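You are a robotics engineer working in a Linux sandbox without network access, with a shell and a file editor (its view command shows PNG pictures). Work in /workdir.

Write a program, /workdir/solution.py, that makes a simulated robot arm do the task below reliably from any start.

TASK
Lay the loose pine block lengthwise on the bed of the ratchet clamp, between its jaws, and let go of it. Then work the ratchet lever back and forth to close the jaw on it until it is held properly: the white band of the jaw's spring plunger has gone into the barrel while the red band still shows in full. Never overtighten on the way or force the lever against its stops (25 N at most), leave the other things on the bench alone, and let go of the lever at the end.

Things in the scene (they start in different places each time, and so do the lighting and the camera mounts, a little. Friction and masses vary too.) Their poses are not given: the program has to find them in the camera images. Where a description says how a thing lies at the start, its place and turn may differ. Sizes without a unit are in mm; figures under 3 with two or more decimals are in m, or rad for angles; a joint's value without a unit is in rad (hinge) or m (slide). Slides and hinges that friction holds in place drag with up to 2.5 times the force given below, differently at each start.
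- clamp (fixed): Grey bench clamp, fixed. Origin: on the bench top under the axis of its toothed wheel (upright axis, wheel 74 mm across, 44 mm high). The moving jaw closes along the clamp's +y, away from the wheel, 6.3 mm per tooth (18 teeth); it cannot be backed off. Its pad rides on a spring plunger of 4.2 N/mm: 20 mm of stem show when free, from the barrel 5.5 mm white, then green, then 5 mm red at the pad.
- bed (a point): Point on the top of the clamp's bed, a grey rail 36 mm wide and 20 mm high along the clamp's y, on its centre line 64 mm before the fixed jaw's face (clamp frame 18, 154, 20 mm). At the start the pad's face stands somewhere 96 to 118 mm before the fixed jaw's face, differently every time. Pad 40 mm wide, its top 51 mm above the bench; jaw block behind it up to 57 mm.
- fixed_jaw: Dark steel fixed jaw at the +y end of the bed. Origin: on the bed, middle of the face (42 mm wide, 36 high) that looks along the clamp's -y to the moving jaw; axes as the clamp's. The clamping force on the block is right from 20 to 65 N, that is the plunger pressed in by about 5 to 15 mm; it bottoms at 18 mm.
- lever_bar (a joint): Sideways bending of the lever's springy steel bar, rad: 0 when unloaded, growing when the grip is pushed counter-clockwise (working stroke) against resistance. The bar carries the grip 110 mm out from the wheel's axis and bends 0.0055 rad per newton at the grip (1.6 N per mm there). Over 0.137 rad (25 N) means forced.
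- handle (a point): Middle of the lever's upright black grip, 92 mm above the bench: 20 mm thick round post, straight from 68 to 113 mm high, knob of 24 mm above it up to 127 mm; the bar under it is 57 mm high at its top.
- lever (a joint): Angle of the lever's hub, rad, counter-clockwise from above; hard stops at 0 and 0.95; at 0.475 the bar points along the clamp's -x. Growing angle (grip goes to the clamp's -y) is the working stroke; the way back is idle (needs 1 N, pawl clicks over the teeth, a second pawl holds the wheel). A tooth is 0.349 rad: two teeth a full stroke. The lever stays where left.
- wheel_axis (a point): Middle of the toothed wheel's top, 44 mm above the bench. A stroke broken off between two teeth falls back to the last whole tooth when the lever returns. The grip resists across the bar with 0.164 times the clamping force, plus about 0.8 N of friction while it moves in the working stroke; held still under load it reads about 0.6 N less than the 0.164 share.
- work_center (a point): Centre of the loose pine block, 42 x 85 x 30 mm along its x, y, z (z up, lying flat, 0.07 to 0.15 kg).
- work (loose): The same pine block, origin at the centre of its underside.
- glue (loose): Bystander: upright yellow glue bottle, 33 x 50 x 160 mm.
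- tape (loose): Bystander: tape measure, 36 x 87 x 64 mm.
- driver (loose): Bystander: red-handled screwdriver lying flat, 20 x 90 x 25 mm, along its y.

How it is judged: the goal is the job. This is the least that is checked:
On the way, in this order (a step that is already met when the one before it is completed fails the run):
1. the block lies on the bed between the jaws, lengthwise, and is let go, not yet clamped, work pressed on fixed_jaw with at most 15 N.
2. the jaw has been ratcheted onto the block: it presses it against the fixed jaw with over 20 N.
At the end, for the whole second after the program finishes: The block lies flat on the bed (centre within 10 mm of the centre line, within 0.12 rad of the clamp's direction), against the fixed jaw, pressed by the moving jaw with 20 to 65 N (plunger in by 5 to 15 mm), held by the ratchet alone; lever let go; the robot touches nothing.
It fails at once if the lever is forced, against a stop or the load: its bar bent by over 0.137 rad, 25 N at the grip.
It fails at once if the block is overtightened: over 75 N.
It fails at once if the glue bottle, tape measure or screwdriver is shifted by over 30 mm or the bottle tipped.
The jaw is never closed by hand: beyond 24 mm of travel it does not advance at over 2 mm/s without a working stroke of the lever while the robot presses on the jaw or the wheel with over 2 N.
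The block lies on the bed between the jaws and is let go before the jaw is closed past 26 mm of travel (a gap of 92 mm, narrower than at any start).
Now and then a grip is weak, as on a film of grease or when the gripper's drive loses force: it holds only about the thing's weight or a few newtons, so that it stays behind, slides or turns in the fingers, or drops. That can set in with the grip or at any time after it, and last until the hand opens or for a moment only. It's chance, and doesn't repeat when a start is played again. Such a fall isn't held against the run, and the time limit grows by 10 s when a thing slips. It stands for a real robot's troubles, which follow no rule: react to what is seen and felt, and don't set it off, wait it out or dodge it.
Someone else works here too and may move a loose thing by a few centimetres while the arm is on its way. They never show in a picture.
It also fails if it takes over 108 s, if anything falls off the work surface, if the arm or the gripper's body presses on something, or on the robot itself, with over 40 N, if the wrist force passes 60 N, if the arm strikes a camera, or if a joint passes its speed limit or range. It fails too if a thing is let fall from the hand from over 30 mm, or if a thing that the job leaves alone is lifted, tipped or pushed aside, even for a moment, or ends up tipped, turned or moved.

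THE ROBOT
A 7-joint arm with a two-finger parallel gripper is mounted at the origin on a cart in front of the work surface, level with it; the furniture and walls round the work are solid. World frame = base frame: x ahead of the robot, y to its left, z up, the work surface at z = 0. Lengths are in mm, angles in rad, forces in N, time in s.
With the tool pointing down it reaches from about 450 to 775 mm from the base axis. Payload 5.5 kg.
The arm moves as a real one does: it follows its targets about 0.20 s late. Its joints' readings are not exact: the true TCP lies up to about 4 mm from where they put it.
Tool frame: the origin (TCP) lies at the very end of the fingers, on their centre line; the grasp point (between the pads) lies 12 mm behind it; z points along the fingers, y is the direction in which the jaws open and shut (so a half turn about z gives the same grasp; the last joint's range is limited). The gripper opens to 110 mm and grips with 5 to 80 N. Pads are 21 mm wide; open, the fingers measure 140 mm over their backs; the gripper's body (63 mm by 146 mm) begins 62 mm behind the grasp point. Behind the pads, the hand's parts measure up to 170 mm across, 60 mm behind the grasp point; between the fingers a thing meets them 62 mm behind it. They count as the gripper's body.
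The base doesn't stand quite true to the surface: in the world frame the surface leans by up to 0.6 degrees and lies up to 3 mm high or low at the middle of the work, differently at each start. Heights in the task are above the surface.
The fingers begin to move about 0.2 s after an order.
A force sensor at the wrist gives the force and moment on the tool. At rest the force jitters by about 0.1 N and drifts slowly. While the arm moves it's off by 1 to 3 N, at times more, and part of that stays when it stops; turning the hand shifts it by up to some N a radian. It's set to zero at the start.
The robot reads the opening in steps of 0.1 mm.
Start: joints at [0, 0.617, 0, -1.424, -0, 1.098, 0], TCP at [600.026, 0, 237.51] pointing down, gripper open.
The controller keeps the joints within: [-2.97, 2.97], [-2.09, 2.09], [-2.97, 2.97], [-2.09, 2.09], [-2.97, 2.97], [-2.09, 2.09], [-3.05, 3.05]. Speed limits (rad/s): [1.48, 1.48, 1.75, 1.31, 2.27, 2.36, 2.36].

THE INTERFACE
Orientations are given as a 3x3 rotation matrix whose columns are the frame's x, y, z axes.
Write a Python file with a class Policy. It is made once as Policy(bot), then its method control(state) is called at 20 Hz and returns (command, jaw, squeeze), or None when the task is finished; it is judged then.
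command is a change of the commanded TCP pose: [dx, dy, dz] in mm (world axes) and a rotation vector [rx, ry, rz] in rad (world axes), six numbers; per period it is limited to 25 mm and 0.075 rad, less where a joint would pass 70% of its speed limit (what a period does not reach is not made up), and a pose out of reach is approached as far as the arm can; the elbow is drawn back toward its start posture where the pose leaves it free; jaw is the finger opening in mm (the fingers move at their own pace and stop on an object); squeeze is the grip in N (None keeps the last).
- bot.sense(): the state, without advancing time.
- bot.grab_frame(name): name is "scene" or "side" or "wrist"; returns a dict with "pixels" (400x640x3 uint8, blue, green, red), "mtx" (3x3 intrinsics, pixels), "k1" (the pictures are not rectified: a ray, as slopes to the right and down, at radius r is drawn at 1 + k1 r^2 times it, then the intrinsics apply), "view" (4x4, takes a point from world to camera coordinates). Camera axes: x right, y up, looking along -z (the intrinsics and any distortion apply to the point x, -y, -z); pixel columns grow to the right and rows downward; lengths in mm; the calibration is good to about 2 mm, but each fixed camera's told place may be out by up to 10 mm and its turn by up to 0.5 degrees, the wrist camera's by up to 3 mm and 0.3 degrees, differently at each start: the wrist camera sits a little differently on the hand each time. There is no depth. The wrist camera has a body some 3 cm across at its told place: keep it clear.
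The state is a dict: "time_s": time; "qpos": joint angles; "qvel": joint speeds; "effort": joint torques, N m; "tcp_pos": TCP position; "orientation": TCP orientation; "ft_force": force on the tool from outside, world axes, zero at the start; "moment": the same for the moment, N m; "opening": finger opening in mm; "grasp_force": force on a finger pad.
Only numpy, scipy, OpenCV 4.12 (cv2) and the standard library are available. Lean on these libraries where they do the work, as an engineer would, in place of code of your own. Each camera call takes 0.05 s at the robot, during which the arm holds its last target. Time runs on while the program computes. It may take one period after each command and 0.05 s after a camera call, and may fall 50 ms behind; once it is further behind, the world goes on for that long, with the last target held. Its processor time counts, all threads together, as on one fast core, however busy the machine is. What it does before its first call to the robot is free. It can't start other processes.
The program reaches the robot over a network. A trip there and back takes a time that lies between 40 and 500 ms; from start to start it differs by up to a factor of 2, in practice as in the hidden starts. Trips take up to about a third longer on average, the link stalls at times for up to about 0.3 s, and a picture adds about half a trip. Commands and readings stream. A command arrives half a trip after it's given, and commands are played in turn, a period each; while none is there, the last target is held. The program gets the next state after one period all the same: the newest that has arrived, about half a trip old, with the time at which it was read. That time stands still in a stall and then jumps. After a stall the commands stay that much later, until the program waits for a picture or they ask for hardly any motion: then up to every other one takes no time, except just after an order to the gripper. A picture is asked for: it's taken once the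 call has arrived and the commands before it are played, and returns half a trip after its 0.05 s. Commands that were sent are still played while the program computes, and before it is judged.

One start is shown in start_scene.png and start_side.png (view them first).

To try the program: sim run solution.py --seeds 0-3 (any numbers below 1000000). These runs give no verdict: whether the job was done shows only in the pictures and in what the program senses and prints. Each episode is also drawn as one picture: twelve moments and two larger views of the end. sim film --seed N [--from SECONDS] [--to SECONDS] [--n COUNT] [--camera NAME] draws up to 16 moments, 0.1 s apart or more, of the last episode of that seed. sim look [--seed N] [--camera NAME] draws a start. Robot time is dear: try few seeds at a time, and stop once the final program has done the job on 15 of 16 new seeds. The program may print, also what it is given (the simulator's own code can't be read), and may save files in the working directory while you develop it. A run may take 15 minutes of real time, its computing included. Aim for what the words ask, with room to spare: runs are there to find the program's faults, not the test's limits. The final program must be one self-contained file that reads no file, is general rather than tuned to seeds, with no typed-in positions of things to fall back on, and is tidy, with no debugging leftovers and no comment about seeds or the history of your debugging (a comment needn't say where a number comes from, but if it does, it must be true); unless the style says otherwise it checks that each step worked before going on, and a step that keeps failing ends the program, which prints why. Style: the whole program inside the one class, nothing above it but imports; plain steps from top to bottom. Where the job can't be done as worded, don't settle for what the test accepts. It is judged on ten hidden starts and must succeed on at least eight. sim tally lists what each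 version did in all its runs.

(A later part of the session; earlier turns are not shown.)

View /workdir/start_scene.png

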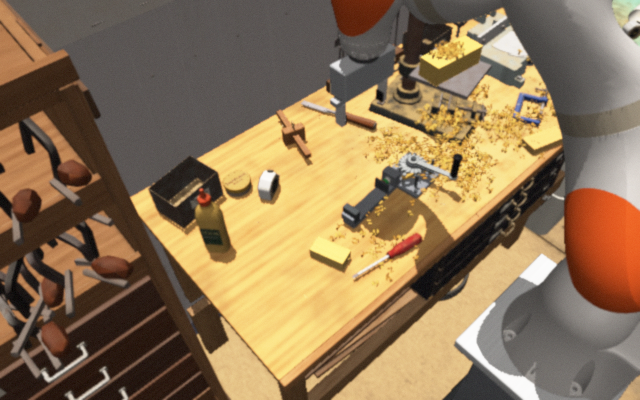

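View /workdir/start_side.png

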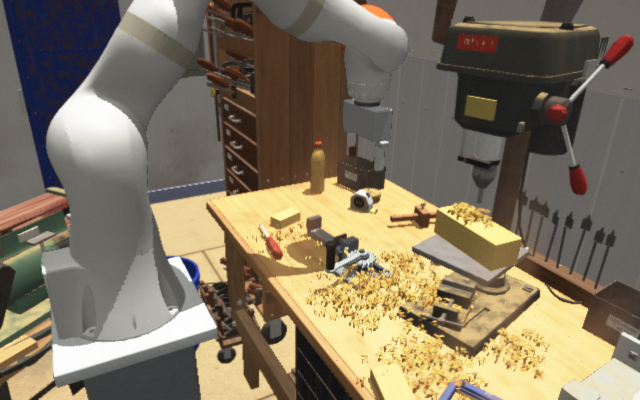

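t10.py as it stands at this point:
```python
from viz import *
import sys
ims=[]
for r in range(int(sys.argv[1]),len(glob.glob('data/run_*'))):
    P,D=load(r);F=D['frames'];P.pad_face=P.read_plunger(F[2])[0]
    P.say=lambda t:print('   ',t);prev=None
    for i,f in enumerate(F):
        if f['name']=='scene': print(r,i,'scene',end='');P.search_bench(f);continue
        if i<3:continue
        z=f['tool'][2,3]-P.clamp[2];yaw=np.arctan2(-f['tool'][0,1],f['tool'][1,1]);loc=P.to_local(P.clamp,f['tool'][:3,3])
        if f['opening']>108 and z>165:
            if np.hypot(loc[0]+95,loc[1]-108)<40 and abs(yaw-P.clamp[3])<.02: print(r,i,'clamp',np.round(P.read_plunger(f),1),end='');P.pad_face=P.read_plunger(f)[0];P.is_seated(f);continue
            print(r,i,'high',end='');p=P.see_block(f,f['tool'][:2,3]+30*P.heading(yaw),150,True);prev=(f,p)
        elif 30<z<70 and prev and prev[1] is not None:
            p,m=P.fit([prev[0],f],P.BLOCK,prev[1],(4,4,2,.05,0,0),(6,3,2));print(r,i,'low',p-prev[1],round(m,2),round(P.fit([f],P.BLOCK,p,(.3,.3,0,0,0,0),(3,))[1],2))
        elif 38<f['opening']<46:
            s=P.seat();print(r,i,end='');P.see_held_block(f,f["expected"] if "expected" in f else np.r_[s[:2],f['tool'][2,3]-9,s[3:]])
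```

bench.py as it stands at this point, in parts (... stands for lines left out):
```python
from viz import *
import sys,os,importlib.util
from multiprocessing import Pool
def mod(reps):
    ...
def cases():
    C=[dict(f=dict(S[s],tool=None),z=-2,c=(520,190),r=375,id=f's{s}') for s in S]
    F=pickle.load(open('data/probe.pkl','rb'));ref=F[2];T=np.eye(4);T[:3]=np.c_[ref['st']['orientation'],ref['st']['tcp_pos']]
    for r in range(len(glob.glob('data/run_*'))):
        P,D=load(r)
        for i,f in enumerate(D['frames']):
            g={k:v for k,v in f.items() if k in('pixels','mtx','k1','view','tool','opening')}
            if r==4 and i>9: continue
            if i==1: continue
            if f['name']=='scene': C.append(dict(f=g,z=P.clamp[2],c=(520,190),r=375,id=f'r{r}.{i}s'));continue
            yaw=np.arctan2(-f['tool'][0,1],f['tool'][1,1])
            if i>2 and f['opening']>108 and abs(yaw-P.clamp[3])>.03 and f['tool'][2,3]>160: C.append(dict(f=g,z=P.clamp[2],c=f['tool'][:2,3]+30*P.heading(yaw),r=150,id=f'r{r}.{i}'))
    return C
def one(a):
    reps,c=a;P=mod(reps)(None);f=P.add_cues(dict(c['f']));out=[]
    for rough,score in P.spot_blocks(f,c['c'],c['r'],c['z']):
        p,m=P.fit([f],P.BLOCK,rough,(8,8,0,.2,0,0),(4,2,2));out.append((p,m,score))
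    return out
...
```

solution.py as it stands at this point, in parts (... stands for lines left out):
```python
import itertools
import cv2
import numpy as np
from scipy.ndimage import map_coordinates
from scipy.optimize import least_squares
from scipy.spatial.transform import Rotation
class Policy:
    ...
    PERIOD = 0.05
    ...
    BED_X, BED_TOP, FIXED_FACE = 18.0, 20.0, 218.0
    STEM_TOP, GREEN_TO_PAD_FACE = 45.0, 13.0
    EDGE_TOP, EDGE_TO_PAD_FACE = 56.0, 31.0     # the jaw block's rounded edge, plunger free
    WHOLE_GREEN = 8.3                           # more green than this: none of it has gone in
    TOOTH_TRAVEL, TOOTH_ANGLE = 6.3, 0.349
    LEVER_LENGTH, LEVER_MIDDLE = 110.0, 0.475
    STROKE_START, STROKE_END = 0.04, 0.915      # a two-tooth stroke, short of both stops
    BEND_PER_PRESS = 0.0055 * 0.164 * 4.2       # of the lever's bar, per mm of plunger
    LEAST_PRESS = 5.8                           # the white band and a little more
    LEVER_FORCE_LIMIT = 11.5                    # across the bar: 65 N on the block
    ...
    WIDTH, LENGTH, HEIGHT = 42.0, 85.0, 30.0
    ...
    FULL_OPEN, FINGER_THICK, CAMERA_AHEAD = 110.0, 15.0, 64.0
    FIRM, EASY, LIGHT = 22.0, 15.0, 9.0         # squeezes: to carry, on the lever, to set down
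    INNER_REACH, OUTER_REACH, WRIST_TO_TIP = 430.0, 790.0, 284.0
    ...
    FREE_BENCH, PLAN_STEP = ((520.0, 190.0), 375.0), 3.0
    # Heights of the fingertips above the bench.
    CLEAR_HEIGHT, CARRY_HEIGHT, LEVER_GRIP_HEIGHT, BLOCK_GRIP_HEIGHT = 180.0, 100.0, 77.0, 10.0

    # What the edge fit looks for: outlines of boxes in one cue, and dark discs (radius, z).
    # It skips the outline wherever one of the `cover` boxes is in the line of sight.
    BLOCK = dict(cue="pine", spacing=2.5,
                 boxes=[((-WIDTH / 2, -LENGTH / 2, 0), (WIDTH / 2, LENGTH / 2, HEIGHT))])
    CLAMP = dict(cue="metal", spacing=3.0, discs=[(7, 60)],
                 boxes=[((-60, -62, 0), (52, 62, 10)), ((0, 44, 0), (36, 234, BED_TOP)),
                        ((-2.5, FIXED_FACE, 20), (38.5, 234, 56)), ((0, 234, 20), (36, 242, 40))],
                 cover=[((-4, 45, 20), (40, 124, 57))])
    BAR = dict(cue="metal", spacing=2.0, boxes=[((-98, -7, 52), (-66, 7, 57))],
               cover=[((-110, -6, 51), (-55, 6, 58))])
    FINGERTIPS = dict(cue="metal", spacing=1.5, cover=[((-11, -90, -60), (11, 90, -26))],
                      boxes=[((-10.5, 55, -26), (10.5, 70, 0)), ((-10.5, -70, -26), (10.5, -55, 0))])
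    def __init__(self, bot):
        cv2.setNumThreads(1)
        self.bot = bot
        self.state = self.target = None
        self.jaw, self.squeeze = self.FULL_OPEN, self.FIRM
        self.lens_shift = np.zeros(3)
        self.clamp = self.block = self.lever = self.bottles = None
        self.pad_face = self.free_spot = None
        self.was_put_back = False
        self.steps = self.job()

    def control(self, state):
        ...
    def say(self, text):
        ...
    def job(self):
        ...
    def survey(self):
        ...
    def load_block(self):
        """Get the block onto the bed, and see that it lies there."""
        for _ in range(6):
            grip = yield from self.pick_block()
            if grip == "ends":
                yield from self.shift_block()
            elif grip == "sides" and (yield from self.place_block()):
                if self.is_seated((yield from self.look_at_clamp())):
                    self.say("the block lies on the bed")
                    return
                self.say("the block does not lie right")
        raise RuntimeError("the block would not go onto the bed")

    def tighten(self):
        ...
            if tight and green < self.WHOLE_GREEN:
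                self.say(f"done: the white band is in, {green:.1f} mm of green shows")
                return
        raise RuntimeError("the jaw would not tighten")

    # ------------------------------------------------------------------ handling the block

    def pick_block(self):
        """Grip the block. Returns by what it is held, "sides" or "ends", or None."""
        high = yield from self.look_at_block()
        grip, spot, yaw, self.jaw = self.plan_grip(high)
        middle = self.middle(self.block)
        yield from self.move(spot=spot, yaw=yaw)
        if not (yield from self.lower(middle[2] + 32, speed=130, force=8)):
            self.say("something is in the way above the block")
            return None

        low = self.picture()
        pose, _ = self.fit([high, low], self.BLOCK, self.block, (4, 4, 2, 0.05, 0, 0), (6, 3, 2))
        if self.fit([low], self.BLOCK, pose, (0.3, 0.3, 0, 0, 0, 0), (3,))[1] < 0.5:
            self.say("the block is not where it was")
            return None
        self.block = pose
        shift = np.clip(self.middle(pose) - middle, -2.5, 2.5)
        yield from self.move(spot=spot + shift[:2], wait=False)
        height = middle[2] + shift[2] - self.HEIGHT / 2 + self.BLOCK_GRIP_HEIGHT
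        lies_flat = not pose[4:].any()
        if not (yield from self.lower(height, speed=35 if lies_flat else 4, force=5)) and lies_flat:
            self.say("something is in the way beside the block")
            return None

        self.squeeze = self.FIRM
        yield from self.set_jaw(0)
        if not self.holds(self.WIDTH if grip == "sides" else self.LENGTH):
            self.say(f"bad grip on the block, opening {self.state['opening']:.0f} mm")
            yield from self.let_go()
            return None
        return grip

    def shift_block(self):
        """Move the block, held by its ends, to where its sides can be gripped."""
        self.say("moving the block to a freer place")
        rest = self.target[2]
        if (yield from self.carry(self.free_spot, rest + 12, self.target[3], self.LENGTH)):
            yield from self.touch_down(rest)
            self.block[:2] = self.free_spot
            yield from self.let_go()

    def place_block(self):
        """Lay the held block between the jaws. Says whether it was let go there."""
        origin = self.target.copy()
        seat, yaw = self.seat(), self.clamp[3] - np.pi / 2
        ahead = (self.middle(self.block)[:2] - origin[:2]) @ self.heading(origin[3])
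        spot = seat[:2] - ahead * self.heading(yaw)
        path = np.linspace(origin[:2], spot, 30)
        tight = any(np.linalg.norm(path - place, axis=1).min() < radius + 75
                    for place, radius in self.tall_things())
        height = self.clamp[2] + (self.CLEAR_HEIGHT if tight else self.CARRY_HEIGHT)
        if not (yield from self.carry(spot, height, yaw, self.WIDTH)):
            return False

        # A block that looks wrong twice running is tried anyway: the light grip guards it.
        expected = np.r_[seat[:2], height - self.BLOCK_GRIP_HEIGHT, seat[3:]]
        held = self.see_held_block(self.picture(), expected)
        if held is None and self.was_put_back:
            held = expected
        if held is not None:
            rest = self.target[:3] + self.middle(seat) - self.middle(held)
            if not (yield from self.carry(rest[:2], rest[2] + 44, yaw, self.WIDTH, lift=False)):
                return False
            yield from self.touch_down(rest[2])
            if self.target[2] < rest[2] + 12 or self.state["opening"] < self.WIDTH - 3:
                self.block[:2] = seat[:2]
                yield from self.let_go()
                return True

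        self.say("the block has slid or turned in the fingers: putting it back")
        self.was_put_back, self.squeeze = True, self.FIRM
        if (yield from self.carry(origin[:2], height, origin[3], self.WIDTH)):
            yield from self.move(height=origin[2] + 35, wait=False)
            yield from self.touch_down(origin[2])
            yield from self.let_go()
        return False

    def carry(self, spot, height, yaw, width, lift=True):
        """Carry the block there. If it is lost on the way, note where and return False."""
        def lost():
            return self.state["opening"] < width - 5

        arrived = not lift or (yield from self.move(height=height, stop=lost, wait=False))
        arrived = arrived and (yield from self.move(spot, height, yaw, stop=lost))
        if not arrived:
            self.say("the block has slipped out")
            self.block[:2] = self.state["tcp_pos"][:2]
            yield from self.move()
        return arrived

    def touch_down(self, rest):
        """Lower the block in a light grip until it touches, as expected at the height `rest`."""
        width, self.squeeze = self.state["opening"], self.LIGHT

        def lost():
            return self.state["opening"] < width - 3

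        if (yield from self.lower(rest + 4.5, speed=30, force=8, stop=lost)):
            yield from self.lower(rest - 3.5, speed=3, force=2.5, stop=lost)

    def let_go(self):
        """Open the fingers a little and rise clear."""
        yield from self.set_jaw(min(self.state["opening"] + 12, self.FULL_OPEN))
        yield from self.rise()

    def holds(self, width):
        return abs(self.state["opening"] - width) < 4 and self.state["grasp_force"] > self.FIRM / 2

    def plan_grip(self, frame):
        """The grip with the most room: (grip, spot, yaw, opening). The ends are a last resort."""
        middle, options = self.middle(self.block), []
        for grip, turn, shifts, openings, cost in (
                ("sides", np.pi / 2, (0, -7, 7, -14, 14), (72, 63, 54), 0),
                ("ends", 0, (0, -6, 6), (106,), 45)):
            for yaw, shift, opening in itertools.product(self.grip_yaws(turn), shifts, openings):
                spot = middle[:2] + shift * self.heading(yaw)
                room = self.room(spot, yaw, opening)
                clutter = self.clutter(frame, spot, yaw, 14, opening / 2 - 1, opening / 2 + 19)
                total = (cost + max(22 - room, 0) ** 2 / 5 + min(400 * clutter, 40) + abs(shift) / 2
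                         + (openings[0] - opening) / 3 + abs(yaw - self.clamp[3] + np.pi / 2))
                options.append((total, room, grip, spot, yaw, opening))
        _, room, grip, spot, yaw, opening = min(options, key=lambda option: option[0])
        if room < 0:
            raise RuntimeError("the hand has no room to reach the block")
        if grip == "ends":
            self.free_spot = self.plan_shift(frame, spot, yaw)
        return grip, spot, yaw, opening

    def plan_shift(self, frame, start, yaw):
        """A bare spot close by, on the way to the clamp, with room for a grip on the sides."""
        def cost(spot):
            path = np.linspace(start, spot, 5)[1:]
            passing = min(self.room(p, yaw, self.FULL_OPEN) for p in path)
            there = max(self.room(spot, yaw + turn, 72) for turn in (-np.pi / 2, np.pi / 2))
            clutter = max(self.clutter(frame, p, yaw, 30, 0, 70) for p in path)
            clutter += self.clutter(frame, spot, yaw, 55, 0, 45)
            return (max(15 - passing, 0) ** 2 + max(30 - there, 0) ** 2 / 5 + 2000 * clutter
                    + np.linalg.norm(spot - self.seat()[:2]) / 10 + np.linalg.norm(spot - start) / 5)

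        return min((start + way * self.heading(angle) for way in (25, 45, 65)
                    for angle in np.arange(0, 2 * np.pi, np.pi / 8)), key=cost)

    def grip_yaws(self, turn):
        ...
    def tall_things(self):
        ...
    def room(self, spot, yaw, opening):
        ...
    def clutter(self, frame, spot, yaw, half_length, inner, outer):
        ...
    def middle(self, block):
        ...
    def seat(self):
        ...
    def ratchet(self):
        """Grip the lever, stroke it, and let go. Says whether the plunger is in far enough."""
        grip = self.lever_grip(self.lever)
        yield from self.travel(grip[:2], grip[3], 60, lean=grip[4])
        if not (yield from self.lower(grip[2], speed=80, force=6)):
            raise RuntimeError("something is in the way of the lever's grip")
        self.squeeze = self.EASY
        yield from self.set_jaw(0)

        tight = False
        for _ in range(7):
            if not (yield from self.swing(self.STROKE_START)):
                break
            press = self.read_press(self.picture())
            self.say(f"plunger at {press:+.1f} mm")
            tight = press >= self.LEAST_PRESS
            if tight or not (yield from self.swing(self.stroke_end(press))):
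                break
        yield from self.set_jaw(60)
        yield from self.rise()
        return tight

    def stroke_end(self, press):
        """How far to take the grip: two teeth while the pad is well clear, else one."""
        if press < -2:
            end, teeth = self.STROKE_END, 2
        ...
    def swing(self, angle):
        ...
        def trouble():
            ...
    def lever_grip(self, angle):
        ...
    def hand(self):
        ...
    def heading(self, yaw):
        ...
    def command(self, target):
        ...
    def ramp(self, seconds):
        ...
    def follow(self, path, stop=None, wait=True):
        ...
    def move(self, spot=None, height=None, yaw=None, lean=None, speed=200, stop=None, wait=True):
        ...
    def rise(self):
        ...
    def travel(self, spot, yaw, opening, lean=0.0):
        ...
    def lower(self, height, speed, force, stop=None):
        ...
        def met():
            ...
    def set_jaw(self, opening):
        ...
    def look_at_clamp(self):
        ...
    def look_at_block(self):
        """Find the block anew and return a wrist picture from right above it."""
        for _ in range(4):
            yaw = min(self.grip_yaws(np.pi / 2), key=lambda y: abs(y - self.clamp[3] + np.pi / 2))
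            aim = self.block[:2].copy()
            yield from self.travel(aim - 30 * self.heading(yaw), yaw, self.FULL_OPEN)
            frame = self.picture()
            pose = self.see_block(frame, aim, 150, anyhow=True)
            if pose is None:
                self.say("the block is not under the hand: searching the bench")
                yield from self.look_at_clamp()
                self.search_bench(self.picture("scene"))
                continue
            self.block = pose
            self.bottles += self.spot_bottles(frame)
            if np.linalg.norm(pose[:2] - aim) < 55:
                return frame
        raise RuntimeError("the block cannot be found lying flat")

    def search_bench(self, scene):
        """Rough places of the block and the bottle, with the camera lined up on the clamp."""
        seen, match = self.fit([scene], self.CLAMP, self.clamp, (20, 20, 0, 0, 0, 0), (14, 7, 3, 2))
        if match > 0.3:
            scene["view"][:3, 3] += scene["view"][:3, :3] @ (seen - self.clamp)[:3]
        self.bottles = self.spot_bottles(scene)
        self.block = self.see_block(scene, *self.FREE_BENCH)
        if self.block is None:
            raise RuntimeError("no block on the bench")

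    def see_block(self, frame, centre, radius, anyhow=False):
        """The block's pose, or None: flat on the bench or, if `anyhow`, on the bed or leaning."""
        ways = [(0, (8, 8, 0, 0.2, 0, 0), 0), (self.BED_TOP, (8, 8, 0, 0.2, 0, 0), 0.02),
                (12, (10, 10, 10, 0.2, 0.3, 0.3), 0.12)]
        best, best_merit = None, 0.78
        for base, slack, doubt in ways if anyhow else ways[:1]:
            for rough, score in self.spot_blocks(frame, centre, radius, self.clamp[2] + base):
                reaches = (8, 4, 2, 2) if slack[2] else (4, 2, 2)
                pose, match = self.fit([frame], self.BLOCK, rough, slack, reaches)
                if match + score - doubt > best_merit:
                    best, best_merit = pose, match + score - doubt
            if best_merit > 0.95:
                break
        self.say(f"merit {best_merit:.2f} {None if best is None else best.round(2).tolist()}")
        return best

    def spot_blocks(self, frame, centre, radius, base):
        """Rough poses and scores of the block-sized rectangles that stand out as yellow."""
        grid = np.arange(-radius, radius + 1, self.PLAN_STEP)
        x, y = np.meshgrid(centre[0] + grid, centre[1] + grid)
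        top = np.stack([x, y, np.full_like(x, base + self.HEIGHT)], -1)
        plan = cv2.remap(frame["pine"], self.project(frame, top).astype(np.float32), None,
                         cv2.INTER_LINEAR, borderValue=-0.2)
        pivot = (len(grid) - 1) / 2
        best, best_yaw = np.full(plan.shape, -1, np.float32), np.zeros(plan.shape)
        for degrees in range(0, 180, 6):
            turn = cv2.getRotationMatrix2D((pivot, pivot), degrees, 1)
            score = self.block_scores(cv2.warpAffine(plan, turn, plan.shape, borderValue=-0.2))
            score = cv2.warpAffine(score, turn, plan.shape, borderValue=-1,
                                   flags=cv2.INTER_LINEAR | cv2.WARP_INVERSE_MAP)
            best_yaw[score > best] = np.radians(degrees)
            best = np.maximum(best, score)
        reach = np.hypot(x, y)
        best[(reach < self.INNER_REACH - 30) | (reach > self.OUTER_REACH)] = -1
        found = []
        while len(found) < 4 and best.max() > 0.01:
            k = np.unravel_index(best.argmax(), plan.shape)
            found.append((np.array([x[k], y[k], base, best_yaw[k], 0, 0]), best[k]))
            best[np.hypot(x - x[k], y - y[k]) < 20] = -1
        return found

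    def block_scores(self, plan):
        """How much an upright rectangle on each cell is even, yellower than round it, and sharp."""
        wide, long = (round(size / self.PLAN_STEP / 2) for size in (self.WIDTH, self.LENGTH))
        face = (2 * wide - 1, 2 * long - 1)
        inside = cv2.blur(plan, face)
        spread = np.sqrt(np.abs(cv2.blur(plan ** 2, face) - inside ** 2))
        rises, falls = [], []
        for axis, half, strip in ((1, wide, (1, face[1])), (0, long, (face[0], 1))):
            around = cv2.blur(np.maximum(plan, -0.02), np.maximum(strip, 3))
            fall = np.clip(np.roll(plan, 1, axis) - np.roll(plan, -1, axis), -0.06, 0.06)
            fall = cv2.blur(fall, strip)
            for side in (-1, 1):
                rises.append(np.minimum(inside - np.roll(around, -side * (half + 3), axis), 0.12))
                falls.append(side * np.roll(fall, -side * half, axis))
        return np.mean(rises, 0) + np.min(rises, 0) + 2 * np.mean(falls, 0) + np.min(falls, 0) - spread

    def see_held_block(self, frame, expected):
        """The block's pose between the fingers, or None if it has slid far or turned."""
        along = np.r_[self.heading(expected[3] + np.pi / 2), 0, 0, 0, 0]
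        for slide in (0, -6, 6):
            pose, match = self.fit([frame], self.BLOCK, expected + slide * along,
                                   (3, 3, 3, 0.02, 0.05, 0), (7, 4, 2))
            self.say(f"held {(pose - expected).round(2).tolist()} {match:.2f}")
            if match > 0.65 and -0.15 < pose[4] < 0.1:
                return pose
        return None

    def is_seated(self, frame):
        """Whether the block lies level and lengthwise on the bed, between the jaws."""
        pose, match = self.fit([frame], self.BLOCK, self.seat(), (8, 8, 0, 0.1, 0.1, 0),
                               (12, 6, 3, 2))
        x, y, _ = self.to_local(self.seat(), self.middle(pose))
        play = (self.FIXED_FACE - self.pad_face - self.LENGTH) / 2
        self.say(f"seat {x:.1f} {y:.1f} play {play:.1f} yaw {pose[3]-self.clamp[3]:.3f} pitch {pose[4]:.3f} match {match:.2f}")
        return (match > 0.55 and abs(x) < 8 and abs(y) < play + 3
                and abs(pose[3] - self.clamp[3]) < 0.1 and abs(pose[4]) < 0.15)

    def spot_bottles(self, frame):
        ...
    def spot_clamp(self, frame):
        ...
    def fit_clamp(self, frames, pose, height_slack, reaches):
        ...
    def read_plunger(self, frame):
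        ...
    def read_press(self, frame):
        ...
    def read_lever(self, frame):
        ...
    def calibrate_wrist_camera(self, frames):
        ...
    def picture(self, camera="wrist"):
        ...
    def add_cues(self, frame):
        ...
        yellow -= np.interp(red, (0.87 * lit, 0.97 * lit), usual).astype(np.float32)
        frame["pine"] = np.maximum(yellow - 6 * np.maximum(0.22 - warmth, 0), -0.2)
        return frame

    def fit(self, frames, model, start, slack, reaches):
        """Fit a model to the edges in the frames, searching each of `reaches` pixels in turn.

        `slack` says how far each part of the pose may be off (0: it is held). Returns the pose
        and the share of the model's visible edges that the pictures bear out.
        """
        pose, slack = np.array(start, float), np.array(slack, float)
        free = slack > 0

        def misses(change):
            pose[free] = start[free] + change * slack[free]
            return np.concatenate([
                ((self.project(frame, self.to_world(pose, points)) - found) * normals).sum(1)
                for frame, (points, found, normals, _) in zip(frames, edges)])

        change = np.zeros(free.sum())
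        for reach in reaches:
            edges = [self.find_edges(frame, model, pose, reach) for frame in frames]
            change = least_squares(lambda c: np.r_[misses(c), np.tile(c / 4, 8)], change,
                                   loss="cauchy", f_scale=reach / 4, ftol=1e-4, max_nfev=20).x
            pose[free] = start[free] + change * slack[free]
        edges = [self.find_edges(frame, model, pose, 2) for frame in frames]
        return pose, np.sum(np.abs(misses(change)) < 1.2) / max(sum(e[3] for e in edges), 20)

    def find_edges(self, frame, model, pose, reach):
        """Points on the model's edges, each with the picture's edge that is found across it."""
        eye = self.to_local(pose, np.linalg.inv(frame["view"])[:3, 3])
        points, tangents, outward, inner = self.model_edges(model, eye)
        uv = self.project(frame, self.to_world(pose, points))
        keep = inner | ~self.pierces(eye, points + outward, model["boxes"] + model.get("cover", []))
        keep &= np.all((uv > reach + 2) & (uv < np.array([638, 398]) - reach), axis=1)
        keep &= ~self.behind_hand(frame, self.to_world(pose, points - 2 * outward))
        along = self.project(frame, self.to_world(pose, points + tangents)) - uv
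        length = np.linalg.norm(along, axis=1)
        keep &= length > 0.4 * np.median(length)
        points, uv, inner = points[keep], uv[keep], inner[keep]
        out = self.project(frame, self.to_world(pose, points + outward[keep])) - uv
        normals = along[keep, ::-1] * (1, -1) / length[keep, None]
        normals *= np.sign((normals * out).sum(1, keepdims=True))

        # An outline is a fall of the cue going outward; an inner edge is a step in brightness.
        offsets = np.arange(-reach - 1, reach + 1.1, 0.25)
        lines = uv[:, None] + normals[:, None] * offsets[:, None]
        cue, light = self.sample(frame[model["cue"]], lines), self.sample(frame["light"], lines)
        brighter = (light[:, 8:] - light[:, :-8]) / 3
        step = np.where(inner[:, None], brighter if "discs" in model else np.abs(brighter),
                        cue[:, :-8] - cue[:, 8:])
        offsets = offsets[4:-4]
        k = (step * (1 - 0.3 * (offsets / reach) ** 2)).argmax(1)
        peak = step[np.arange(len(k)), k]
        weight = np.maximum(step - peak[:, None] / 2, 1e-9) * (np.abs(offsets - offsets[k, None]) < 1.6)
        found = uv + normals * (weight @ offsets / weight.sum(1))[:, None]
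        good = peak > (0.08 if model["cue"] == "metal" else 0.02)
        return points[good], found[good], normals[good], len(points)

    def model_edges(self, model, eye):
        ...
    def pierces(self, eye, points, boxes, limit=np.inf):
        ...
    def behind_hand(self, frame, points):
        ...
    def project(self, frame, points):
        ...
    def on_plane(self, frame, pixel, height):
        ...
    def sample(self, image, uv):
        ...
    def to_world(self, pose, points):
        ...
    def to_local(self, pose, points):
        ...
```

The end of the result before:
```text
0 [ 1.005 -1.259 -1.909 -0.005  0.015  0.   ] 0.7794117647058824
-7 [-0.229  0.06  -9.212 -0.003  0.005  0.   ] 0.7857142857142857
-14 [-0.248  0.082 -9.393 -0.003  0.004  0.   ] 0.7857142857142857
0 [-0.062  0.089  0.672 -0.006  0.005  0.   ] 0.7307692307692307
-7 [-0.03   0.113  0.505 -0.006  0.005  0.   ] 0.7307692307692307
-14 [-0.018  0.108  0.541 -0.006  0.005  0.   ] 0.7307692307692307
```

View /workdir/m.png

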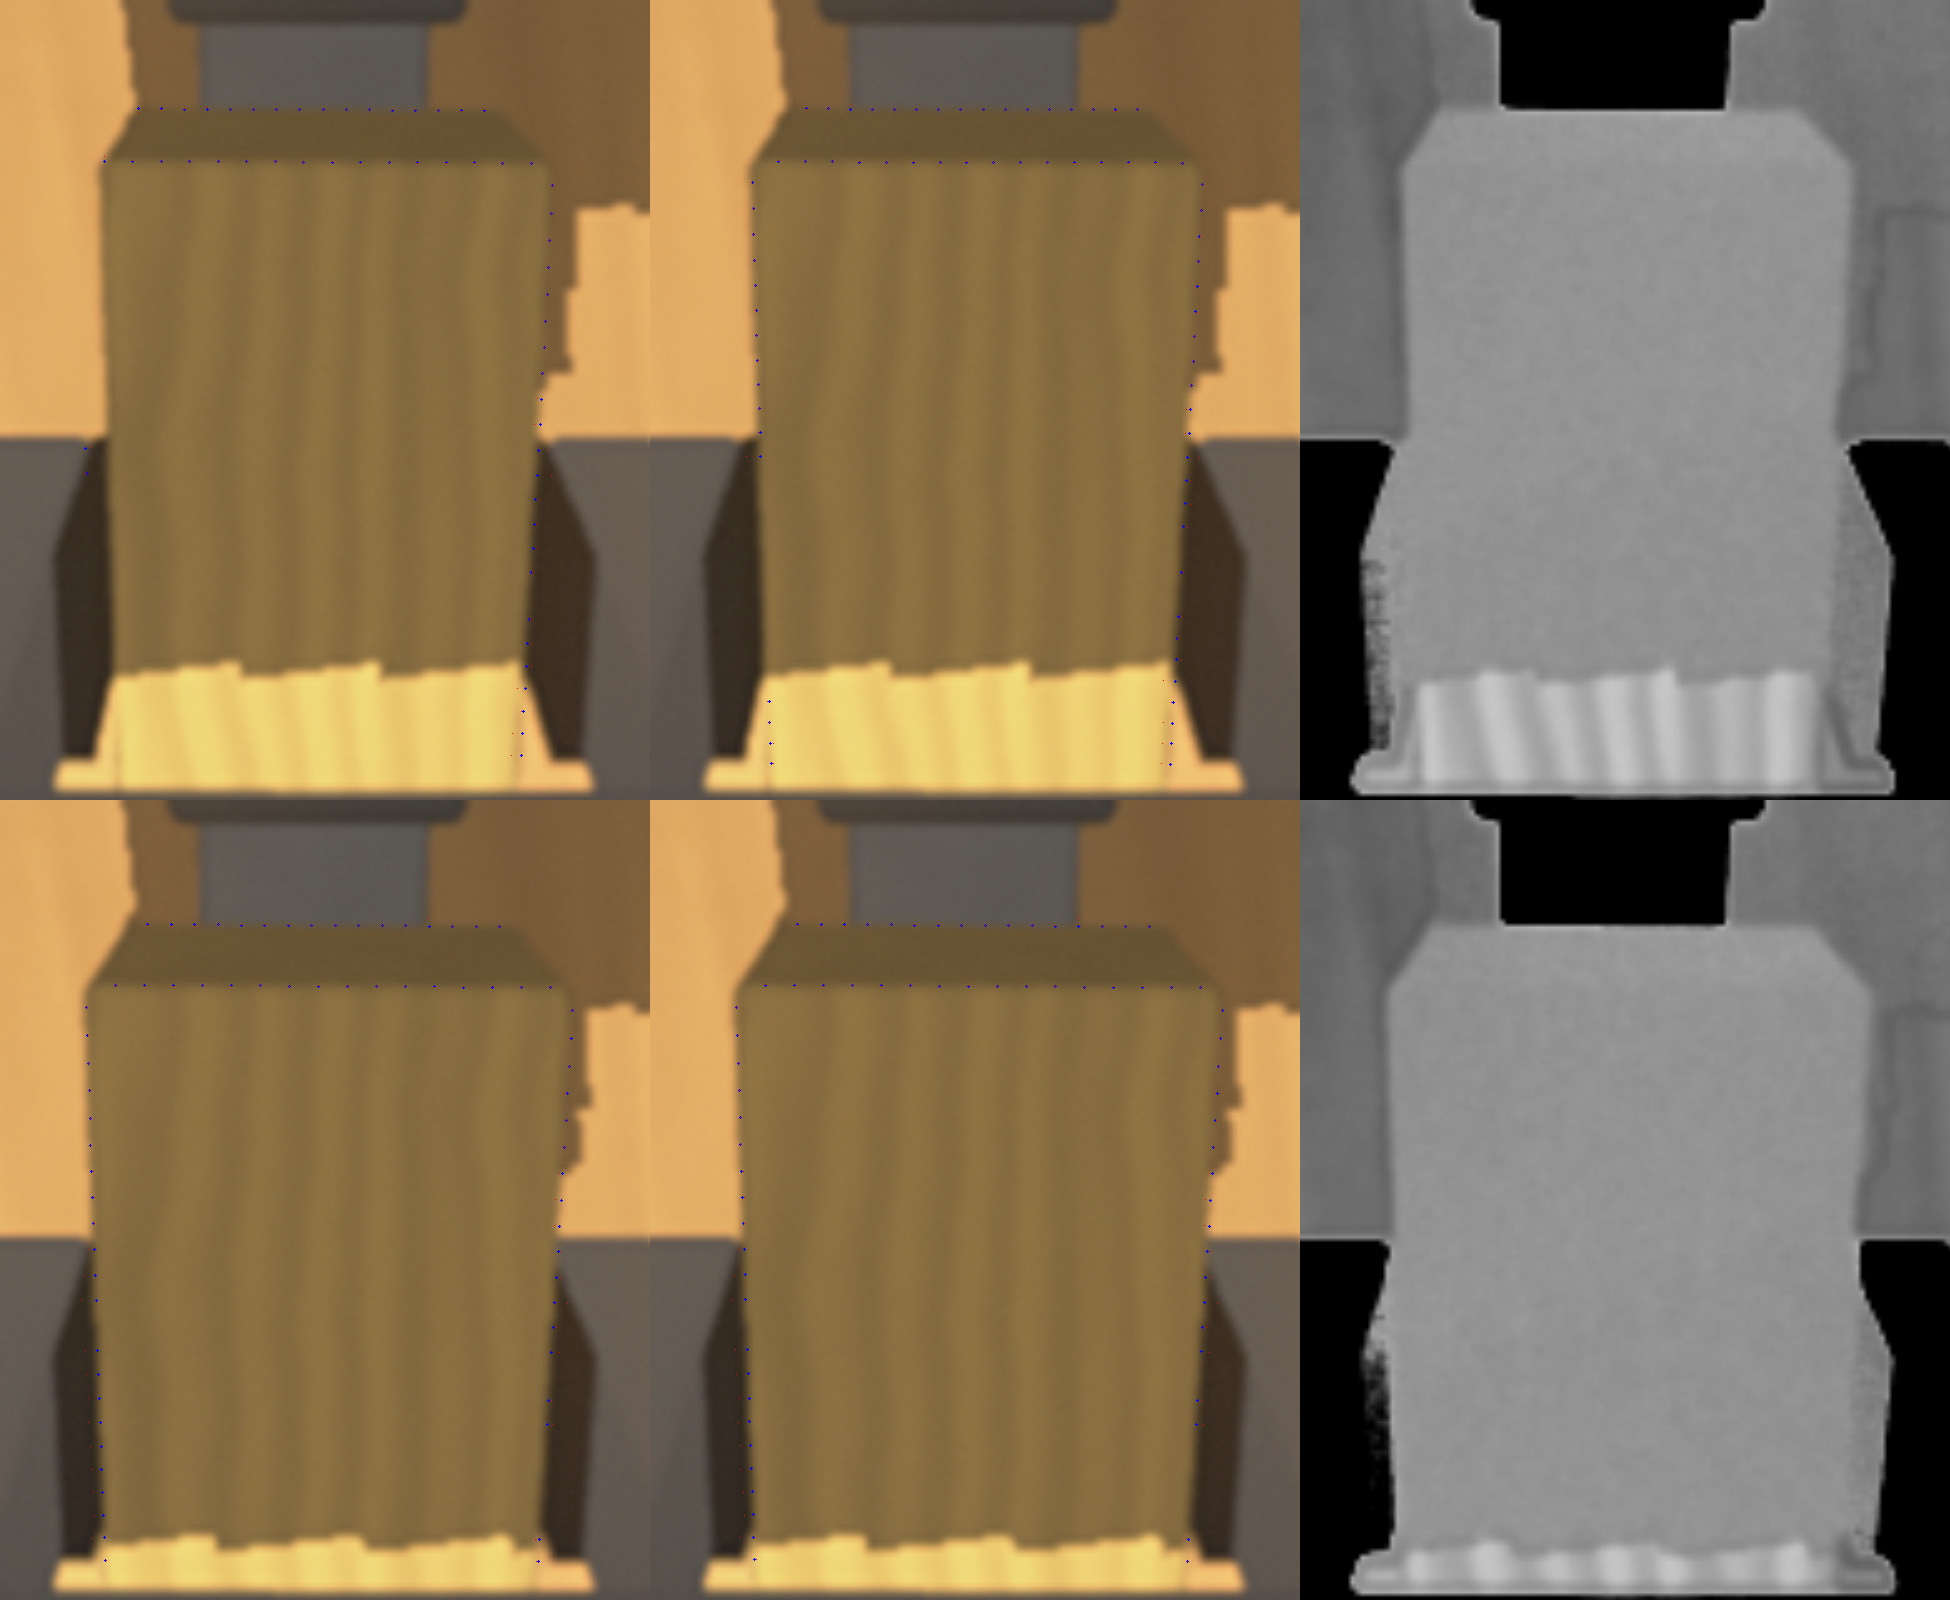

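```bash
cd /workdir; python3 - <<'E'
s=open('solution.py').read()
def rep(a,b):
    global s
    assert a in s,a
    s=s.replace(a,b)
def between(a,b,new):
    global s
    i=s.index(a);j=s.index(b,i);s=s[:i]+new+s[j:]
rep('''    CLAMP = dict(cue="metal"''','''    BLOCK_ON_EDGE = dict(BLOCK, boxes=[((-HEIGHT / 2, -LENGTH / 2, 0), (HEIGHT / 2, LENGTH / 2, WIDTH))])
    CLAMP = dict(cue="metal"''')
rep("        self.was_put_back = False","        self.on_edge = self.was_put_back = False")
between("        for _ in range(6):\n            grip = yield","        raise RuntimeError(\"the block would not go",'''        for _ in range(7):
            frame = yield from self.look_at_block()
            if self.on_edge:
                yield from self.topple_block(frame)
                continue
            if not self.is_seated(frame):
                grip = yield from self.pick_block(frame)
                if grip == "ends":
                    yield from self.shift_block()
                if grip != "sides" or not (yield from self.place_block()):
                    continue
            if self.is_seated((yield from self.look_at_clamp())):
                self.say("the block lies on the bed")
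                return
            self.say("the block does not lie right")
''')
between("    def pick_block(self):","        self.squeeze = self.FIRM\n",'''    def pick_block(self, high):
        """Grip the block seen in `high`. Returns what it is held by, "sides" or "ends", or None."""
        grip, spot, yaw, self.jaw, cramped = self.plan_grip(high)
        middle = self.middle(self.block)
        yield from self.move(spot=spot, yaw=yaw)
        above = self.clamp[2] + 70 if cramped else middle[2] + 32
        if not (yield from self.lower(above, speed=130, force=8)):
            self.say("something is in the way above the block")
            return None

        low = self.picture()
        pose, _ = self.fit([high, low], self.BLOCK, self.block, (4, 4, 2, 0.05, 0, 0), (6, 3, 2))
        if self.fit([low], self.BLOCK, pose, (0.3, 0.3, 0, 0, 0, 0), (3,))[1] < 0.5:
            self.say("the block is not where it was")
            return None
        self.block = pose
        shift = np.clip(self.middle(pose) - middle, -2.5, 2.5)
        yield from self.move(spot=spot + shift[:2], wait=False)
        height = middle[2] + shift[2] - self.HEIGHT / 2 + self.BLOCK_GRIP_HEIGHT
        if not (yield from self.lower(height, speed=4 if cramped else 35, force=5)):
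            self.say("the fingers touch something beside the block")

''')
rep('''            self.block[:2] = self.free_spot
''','')
rep('''                self.block[:2] = seat[:2]
''','')
rep("rest[2] + 12 or","rest[2] + 22 or")
between("    def carry(","    def touch_down",'''    def topple_block(self, frame):
        """Tip the block from its narrow side onto its face, with the fingers shut."""
        self.say("the block stands on edge: tipping it flat")
        options = []
        for side, shift, yaw in itertools.product((-1, 1), (0, -22, 22), self.grip_yaws(np.pi / 2)):
            push = side * self.heading(self.block[3])
            pivot = self.to_world(self.block, (side * self.HEIGHT / 2, shift, 0))[:2]
            start = pivot - (self.HEIGHT + self.FINGER_THICK + 5) * push
            x, y, _ = self.to_local(self.seat(), np.r_[start, 0])
            between_jaws = abs(x) < 45 and abs(y) < 28
            cost = 0 if between_jaws else 3 * self.clutter(frame, start, yaw, 15, 0, 19)
            cost += self.clutter(frame, self.block[:2] + 42 * push, yaw, 45, 0, 25)
            cost += max(15 - min(self.room(p, yaw, 0) for p in (start, pivot)), 0) / 10
            options.append((cost + abs(shift) / 500 + abs(yaw - self.target[3]) / 100,
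                            start, pivot, push, yaw))
        _, start, pivot, push, yaw = min(options, key=lambda option: option[0])
        self.jaw = 0
        yield from self.move(spot=start, yaw=yaw)
        if ((yield from self.lower(self.block[2] + 70, speed=130, force=8))
                and (yield from self.lower(self.block[2] + self.HEIGHT, speed=15, force=4))):
            yield from self.move(spot=start + 5 * push, speed=20, wait=False)
            # The fingertip follows the point it touches, round the block's far lower edge.
            radius, angles = self.HEIGHT * np.sqrt(2), np.pi / 4 + 0.9 * self.ramp(1.2)
            arc = [np.r_[pivot - (radius * np.cos(a) + self.FINGER_THICK) * push,
                         self.block[2] + radius * np.sin(a), yaw, 0] for a in angles]
            yield from self.follow(arc, lambda: np.linalg.norm(self.state["ft_force"]) > 10)
        self.block[:2] += 36 * push

    def carry(self, spot, height, yaw, width, lift=True):
        """Carry the block there, keeping track of it. Returns False if it is lost on the way."""
        def lost():
            return self.state["opening"] < width - 5

        first_yaw = self.target[3]
        arrived = not lift or (yield from self.move(height=height, stop=lost, wait=False))
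        arrived = arrived and (yield from self.move(spot, height, yaw, stop=lost))
        self.block[:2] = self.hand()[:2]
        self.block[3] += self.hand()[3] - first_yaw
        if not arrived:
            self.say("the block has slipped out")
            yield from self.move()
        return arrived

''')
between("    def plan_grip(","    def plan_shift",'''    def plan_grip(self, frame):
        """The grip with the most room: (grip, spot, yaw, opening, whether it is cramped).

        Only a grip on the sides can lay the block between the jaws; the ends are a last resort.
        """
        middle, options = self.middle(self.block), []
        for grip, turn, shifts, openings, cost in (
                ("sides", np.pi / 2, (0, -7, 7, -14, 14), (72, 63, 54), 0),
                ("ends", 0, (0, -6, 6), (106,), 45)):
            for yaw, shift, opening in itertools.product(self.grip_yaws(turn), shifts, openings):
                spot = middle[:2] + shift * self.heading(yaw)
                room = self.room(spot, yaw, opening)
                clutter = self.clutter(frame, spot, yaw, 14, opening / 2 - 1, opening / 2 + 19)
                total = (cost + max(22 - room, 0) ** 2 / 5 + min(500 * clutter, 90) + abs(shift) / 2
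                         + (openings[0] - opening) / 3 + abs(yaw - self.clamp[3] + np.pi / 2))
                options.append((total, room, clutter, grip, spot, yaw, opening))
        _, room, clutter, grip, spot, yaw, opening = min(options, key=lambda option: option[0])
        self.say(f"plan {grip} room {room:.0f} clutter {clutter:.3f} shift {np.linalg.norm(spot-middle[:2]):.0f} yaw {yaw:.2f} open {opening}")
        if room < 0:
            raise RuntimeError("the hand has no room to reach the block")
        if grip == "ends":
            self.free_spot = self.plan_shift(frame, spot, yaw)
        return grip, spot, yaw, opening, clutter > 0.02 or np.abs(self.block[4:]).max() > 0.1

''')
rep('''            pose = self.see_block(frame, aim, 150, anyhow=True)
''','''            pose, self.on_edge = self.see_block(frame, aim, 150, anyhow=True)
''')
rep("self.block = self.see_block(scene, *self.FREE_BENCH)","self.block, _ = self.see_block(scene, *self.FREE_BENCH)")
rep("the block cannot be found lying flat","the block cannot be found")
between("    def see_block(","        grid = np.arange(-radius",'''    def see_block(self, frame, centre, radius, anyhow=False):
        """The block's pose (None if unseen) and whether it stands on edge.

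        It is looked for flat on the bench and, if `anyhow`, also as a fall may leave it.
        """
        level, tilted = (8, 8, 0, 0.2, 0, 0), (10, 10, 10, 0.2, 0.3, 0.3)
        ways = [(self.BLOCK, 0, level, 0), (self.BLOCK, self.BED_TOP, level, 0.02),
                (self.BLOCK_ON_EDGE, 0, level, 0.05), (self.BLOCK_ON_EDGE, self.BED_TOP, level, 0.08),
                (self.BLOCK, 12, tilted, 0.12)]
        best, best_merit = (None, False), 0.78
        for model, base, slack, doubt in ways if anyhow else ways[:1]:
            for rough, score in self.spot_blocks(frame, model, centre, radius, self.clamp[2] + base):
                reaches = (8, 4, 2, 2) if slack is tilted else (4, 2, 2)
                pose, match = self.fit([frame], model, rough, slack, reaches)
                if match + score - doubt > best_merit:
                    best, best_merit = (pose, model is self.BLOCK_ON_EDGE), match + score - doubt
            if best_merit > 1:
                break
        self.say(f"merit {best_merit:.2f} {best[1]} {None if best[0] is None else best[0].round(2).tolist()}")
        return best

    def spot_blocks(self, frame, model, centre, radius, base):
        """Rough poses and scores of the block-sized rectangles that stand out as yellow."""
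        half_width, half_length, height = model["boxes"][0][1]
        wide, long = round(half_width / self.PLAN_STEP), round(half_length / self.PLAN_STEP)
''')
rep("np.full_like(x, base + self.HEIGHT)","np.full_like(x, base + height)")
rep('''            score = self.block_scores(cv2.warpAffine(plan, turn, plan.shape, borderValue=-0.2))
            score = cv2.warpAffine(score, turn, plan.shape, borderValue=-1,
                                   flags''','''            turned = cv2.warpAffine(plan, turn, plan.shape, borderValue=-0.2)
            score = cv2.warpAffine(self.block_scores(turned, wide, long), turn, plan.shape,
                                   borderValue=-1, flags''')
rep("def block_scores(self, plan):","def block_scores(self, plan, wide, long):")
rep('''        wide, long = (round(size / self.PLAN_STEP / 2) for size in (self.WIDTH, self.LENGTH))
''','')
between("    def see_held_block","    def is_seated",'''    def see_held_block(self, frame, expected):
        """The block's pose between the fingers, or None if it has slid far or turned."""
        best, best_match = None, 0.62
        for slide in ((0, 0, 0), (0, 0, -9), (0, -6, 0), (0, 6, 0)):
            start = np.r_[self.to_world(expected, slide), expected[3:]]
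            pose, match = self.fit([frame], self.BLOCK, start, (0, 3, 3, 0.02, 0.05, 0), (7, 4, 2))
            self.say(f"held {(pose - expected).round(2).tolist()} {match:.2f}")
            if match > best_match + 0.03 and -0.15 < pose[4] < 0.1:
                best, best_match = pose, match
        return best

''')
rep('''        pose, match = self.fit([frame], self.BLOCK, self.seat(), (8''','''        if np.linalg.norm(self.block[:2] - self.seat()[:2]) > 40:
            return False
        pose, match = self.fit([frame], self.BLOCK, self.seat(), (8''')
rep("match > 0.55 and abs(x)","match > 0.6 and abs(x)")
between("        `slack` says how far","        change = np.zeros(free",'''        `slack` says how far each part of the pose may be off, along the model's own axes (0: it
        is held). Returns the pose and the share of its visible edges that the pictures bear out.
        """
        slack = np.array(slack, float)
        free = slack > 0

        def placed(change):
            step = np.zeros(6)
            step[free] = change * slack[free]
            return np.r_[self.to_world(start, step[:3]), start[3:] + step[3:]]

        def misses(change):
            pose = placed(change)
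            return np.concatenate([
                ((self.project(frame, self.to_world(pose, points)) - found) * normals).sum(1)
                for frame, (points, found, normals, _) in zip(frames, edges)])

''')
between("            edges = [self.find_edges(frame, model, pose, reach)","    def find_edges",'''            edges = [self.find_edges(frame, model, placed(change), reach) for frame in frames]
            change = least_squares(lambda c: np.r_[misses(c), np.tile(c / 4, 8)], change,
                                   loss="cauchy", f_scale=reach / 4, ftol=1e-4, max_nfev=20).x
        edges = [self.find_edges(frame, model, placed(change), 2) for frame in frames]
        visible = max(sum(count for *_, count in edges), 20)
        return placed(change), np.sum(np.abs(misses(change)) < 1.2) / visible

''')
rep('''        brighter = (light[:, 8:] - light[:, :-8]) / 3
        step = np.where(inner[:, None], brighter if "discs" in model else np.abs(brighter),
                        cue[:, :-8] - cue[:, 8:])
''','''        fall, brighter = cue[:, :-8] - cue[:, 8:], light[:, 8:] - light[:, :-8]
        if model["cue"] == "pine":
            fall, brighter = fall + np.maximum(-brighter - 0.4, 0) / 8, np.abs(brighter)
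        step = np.where(inner[:, None], brighter / 3, fall)
''')
rep("# An outline is a fall of the cue going outward; an inner edge is a step in brightness.","# Going outward, the cue falls at an outline, or it gets much darker (block against pad);\n        # an inner edge is a step in brightness.")
open('solution.py','w').write(s)
s=open('t10.py').read().replace("150,True);prev","150,True)[0];prev").replace("P.is_seated(f)","P.block=P.seat();P.is_seated(f)").replace("np.r_[s[:2],f['tool'][2,3]-9,s[3:]]","np.r_[f['tool'][:2,3],f['tool'][2,3]-9,s[3:]]")
open('t10.py','w').write(s)
s=open('bench.py').read().replace("P.spot_blocks(f,c","P.spot_blocks(f,P.BLOCK,c").replace("for r in range(len(glob.glob('data/run_*'))):","for r in range(13):")
open('bench.py','w').write(s)
E
python3 t10.py 5; OMP_NUM_THREADS=1 python3 bench.py 1
```

```text
5 0 scene    merit 1.17 False [489.95, 204.2, -5.81, 2.39, 0.0, 0.0]
5 3 high    merit 1.30 False [493.71, 202.54, -5.81, 2.38, 0.0, 0.0]
5 4 low [-0.01  -0.016  1.913 -0.001  0.     0.   ] 0.98 0.96
5 5    held [-0.0, -0.04, 0.4, -0.0, 0.01, 0.0] 0.95
    held [-0.0, -0.03, 0.34, -0.0, 0.01, 0.0] 0.95
    held [-0.29, -4.73, 0.65, -0.0, 0.06, 0.0] 0.59
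    held [0.36, 6.01, 1.27, -0.0, 0.05, 0.0] 0.53
5 6 clamp [112.    8.9]    seat 1.9 0.8 play 10.5 yaw -0.005 pitch 0.008 match 0.99
5 10 clamp [133.2   7.9]    seat 1.7 1.0 play -0.1 yaw 0.003 pitch 0.055 match 0.99
6 0 scene    merit 1.37 False [476.12, 255.16, -3.51, 2.56, 0.0, 0.0]
6 3 high    merit 1.22 False [502.19, 239.62, -3.51, 2.56, 0.0, 0.0]
6 4 low [0.318 0.556 0.513 0.001 0.    0.   ] 0.96 0.89
6 5    held [-0.0, 0.04, 1.56, 0.01, 0.02, 0.0] 0.92
    held [-0.0, 0.04, 1.53, 0.01, 0.02, 0.0] 0.92
    held [0.26, -4.17, 2.06, 0.01, 0.05, 0.0] 0.62
    held [-0.4, 6.42, 2.85, 0.01, 0.06, 0.0] 0.50
6 6 clamp [118.3   8.6]    seat 0.5 0.8 play 7.4 yaw -0.002 pitch 0.036 match 0.99
6 9 clamp [133.5   7.3]    seat 0.4 1.7 play -0.2 yaw 0.003 pitch 0.087 match 1.00
7 0 scene    merit 1.28 False [414.13, 250.5, 1.97, 2.7, 0.0, 0.0]
7 3 high    merit 1.24 False [413.84, 250.13, 1.97, 2.72, 0.0, 0.0]
7 4 low [-0.03   0.402  0.756  0.003  0.     0.   ] 0.99 1.0
7 5    held [-0.01, 0.08, 0.3, 0.02, -0.0, 0.0] 0.89
    held [-0.01, 0.1, 0.13, 0.01, -0.0, 0.0] 0.89
    held [0.61, -4.46, 0.34, 0.02, 0.01, 0.0] 0.50
    held [-0.94, 6.94, 1.68, 0.02, 0.03, 0.0] 0.41
7 6 clamp [108.2   8.5]    seat 1.4 0.5 play 12.4 yaw 0.001 pitch -0.013 match 0.99
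7 10 clamp [133.3   7.3]    seat 1.2 1.1 play -0.1 yaw 0.006 pitch 0.052 match 0.99
8 0 scene    merit 1.20 False [410.17, 329.72, -0.37, 2.39, 0.0, 0.0]
8 3 high    merit 1.11 False [406.59, 325.22, -0.37, 2.4, 0.0, 0.0]
8 4 low [ 0.555  0.901  1.595 -0.003  0.     0.   ] 0.84 0.81
8 5    held [-0.01, -0.65, 4.66, 0.01, 0.0, 0.0] 0.81
    held [-0.01, -0.66, 4.71, 0.01, 0.0, 0.0] 0.81
    held [-0.1, -4.37, 4.53, 0.01, 0.04, 0.0] 0.53
    held [0.16, 7.39, 6.4, 0.02, 0.01, 0.0] 0.45
8 6 clamp [120.    8.6]    seat 1.9 1.3 play 6.5 yaw 0.004 pitch 0.010 match 0.90
8 9 clamp [133.4   7.3]    seat 1.7 1.3 play -0.2 yaw 0.007 pitch 0.052 match 0.86
9 0 scene    merit 1.28 False [608.99, 262.14, -4.28, 2.73, 0.0, 0.0]
9 3 high    merit 1.34 False [622.75, 270.18, -4.28, 2.73, 0.0, 0.0]
9 4 low [ 0.339  0.533 -1.487  0.001  0.     0.   ] 0.97 0.98
9 5    held [0.1, -1.54, -0.75, -0.01, -0.06, 0.0] 0.77
    held [0.1, -1.5, -0.97, -0.01, -0.06, 0.0] 0.77
    held [0.46, -7.07, 1.71, -0.01, 0.06, 0.0] 0.60
    held [-0.09, 1.38, -0.19, -0.01, -0.05, 0.0] 0.68
10 0 scene    merit 1.10 False [395.07, 416.56, 1.31, 2.01, 0.0, 0.0]
10 3 high    merit 1.39 False [396.95, 413.81, 1.31, 2.01, 0.0, 0.0]
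10 4 low [-0.411  0.113 -2.553  0.007  0.     0.   ] 0.88 0.8
10 5    held [-0.0, -0.04, 1.51, -0.0, 0.01, 0.0] 0.82
    held [-0.0, -0.03, 1.43, -0.0, 0.01, 0.0] 0.82
    held [-0.0, -0.04, 4.49, -0.01, 0.18, 0.0] 0.77
    held [0.23, 6.74, 3.21, -0.01, 0.07, 0.0] 0.71
11 0 scene    merit 1.37 False [510.17, 253.5, -0.48, 1.15, 0.0, 0.0]
11 3 high    merit 1.31 False [510.76, 250.9, -0.48, 1.18, 0.0, 0.0]
11 4 low [-0.216  0.386 -0.95  -0.004  0.     0.   ] 0.99 0.97
11 5    held [-0.0, -0.02, -9.76, -0.01, 0.01, 0.0] 0.92
    held [-0.0, -0.02, -9.78, -0.01, 0.01, 0.0] 0.92
    held [-0.0, -0.03, -9.75, -0.01, 0.01, 0.0] 0.92
    held [0.79, 5.91, 14.81, -0.01, 0.73, 0.0] 0.58
11 6 high    merit 1.31 False [510.58, 250.84, -0.48, 1.18, 0.0, 0.0]
11 7 low [-0.185  0.24  -1.029 -0.001  0.     0.   ] 0.98 0.95
11 8    held [0.01, 0.04, 0.01, -0.01, 0.01, 0.0] 0.81
    held [0.01, 0.06, -0.11, -0.01, 0.01, 0.0] 0.81
    held [-0.48, -3.62, 0.64, -0.01, 0.05, 0.0] 0.43
    held [-0.12, -0.91, 1.24, -0.01, 0.07, 0.0] 0.42
11 9 clamp [122.    8.9]    seat 1.4 -0.0 play 5.5 yaw -0.005 pitch -0.020 match 0.99
11 13 clamp [133.6   7.6]    seat 1.1 1.4 play -0.3 yaw 0.005 pitch 0.041 match 0.99
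12 0 scene    merit 1.10 False [545.35, 306.33, -3.4, 0.13, 0.0, 0.0]
12 3 high    merit 1.37 False [549.96, 304.38, -3.4, 0.11, 0.0, 0.0]
12 4 low [-0.026  0.302 -1.379  0.001  0.     0.   ] 0.92 0.86
12 5 high    merit 1.07 False [572.19, 274.9, 0.14, 0.28, 0.04, 0.02]
12 6 high    merit 1.37 False [573.59, 275.24, -3.4, 0.28, 0.0, 0.0]
12 7 low [0.019 0.109 0.492 0.002 0.    0.   ] 1.0 1.0
12 8    held [-0.0, 0.12, -0.79, 0.01, 0.02, 0.0] 0.90
    held [-0.01, 0.13, -0.88, 0.01, 0.02, 0.0] 0.90
    held [0.17, -4.43, -0.86, 0.01, 0.04, 0.0] 0.61
    held [-0.25, 6.57, -0.5, 0.01, 0.02, 0.0] 0.89
12 9 clamp [111.    8.5]    seat 0.6 1.9 play 11.0 yaw 0.008 pitch 0.002 match 0.95
12 14 clamp [133.6   7.5]    seat 0.3 1.2 play -0.3 yaw 0.009 pitch 0.058 match 0.80
13 0 scene    merit 1.27 False [515.53, 325.08, -3.5, 0.31, 0.0, 0.0]
13 3 high    merit 1.25 False [488.57, 335.0, -3.5, 0.32, 0.0, 0.0]
13 4 low [0.236 0.497 1.584 0.003 0.    0.   ] 0.94 0.93
13 5 high    merit 1.05 True [557.63, 48.59, -3.5, 0.37, 0.0, 0.0]
13 6 clamp [120.1   8.6]    seat 0.6 -6.8 play 6.5 yaw 0.005 pitch 0.040 match 0.47
13 7 scene    merit 0.81 False [564.79, 42.99, -3.5, 0.62, 0.0, 0.0]
13 8 high    merit 1.17 True [557.53, 49.3, -3.5, 0.37, 0.0, 0.0]
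13 9 clamp [120.2   8.7]    seat 0.5 -6.8 play 6.4 yaw 0.005 pitch 0.039 match 0.47
13 10 scene    merit 0.78 False None
cur minT 0.89 maxF 0.74 [('s64', 1.09, 0.74), ('s65', 0.9, 0.54), ('r12.5', 0.89, 0.38), ('s31', 0.97, 0.56), ('s57', 0.98, 0.57), ('s38', 1.01, 0.55)]
Traceback (most recent call last):
  File "/workdir/t10.py", line 8, in <module>
    if f['name']=='scene': print(r,i,'scene',end='');P.search_bench(f);continue
                                                     ~~~~~~~~~~~~~~^^^
  File "/workdir/solution.py", line 527, in search_bench
    raise RuntimeError("no block on the bench")
RuntimeError: no block on the bench
```

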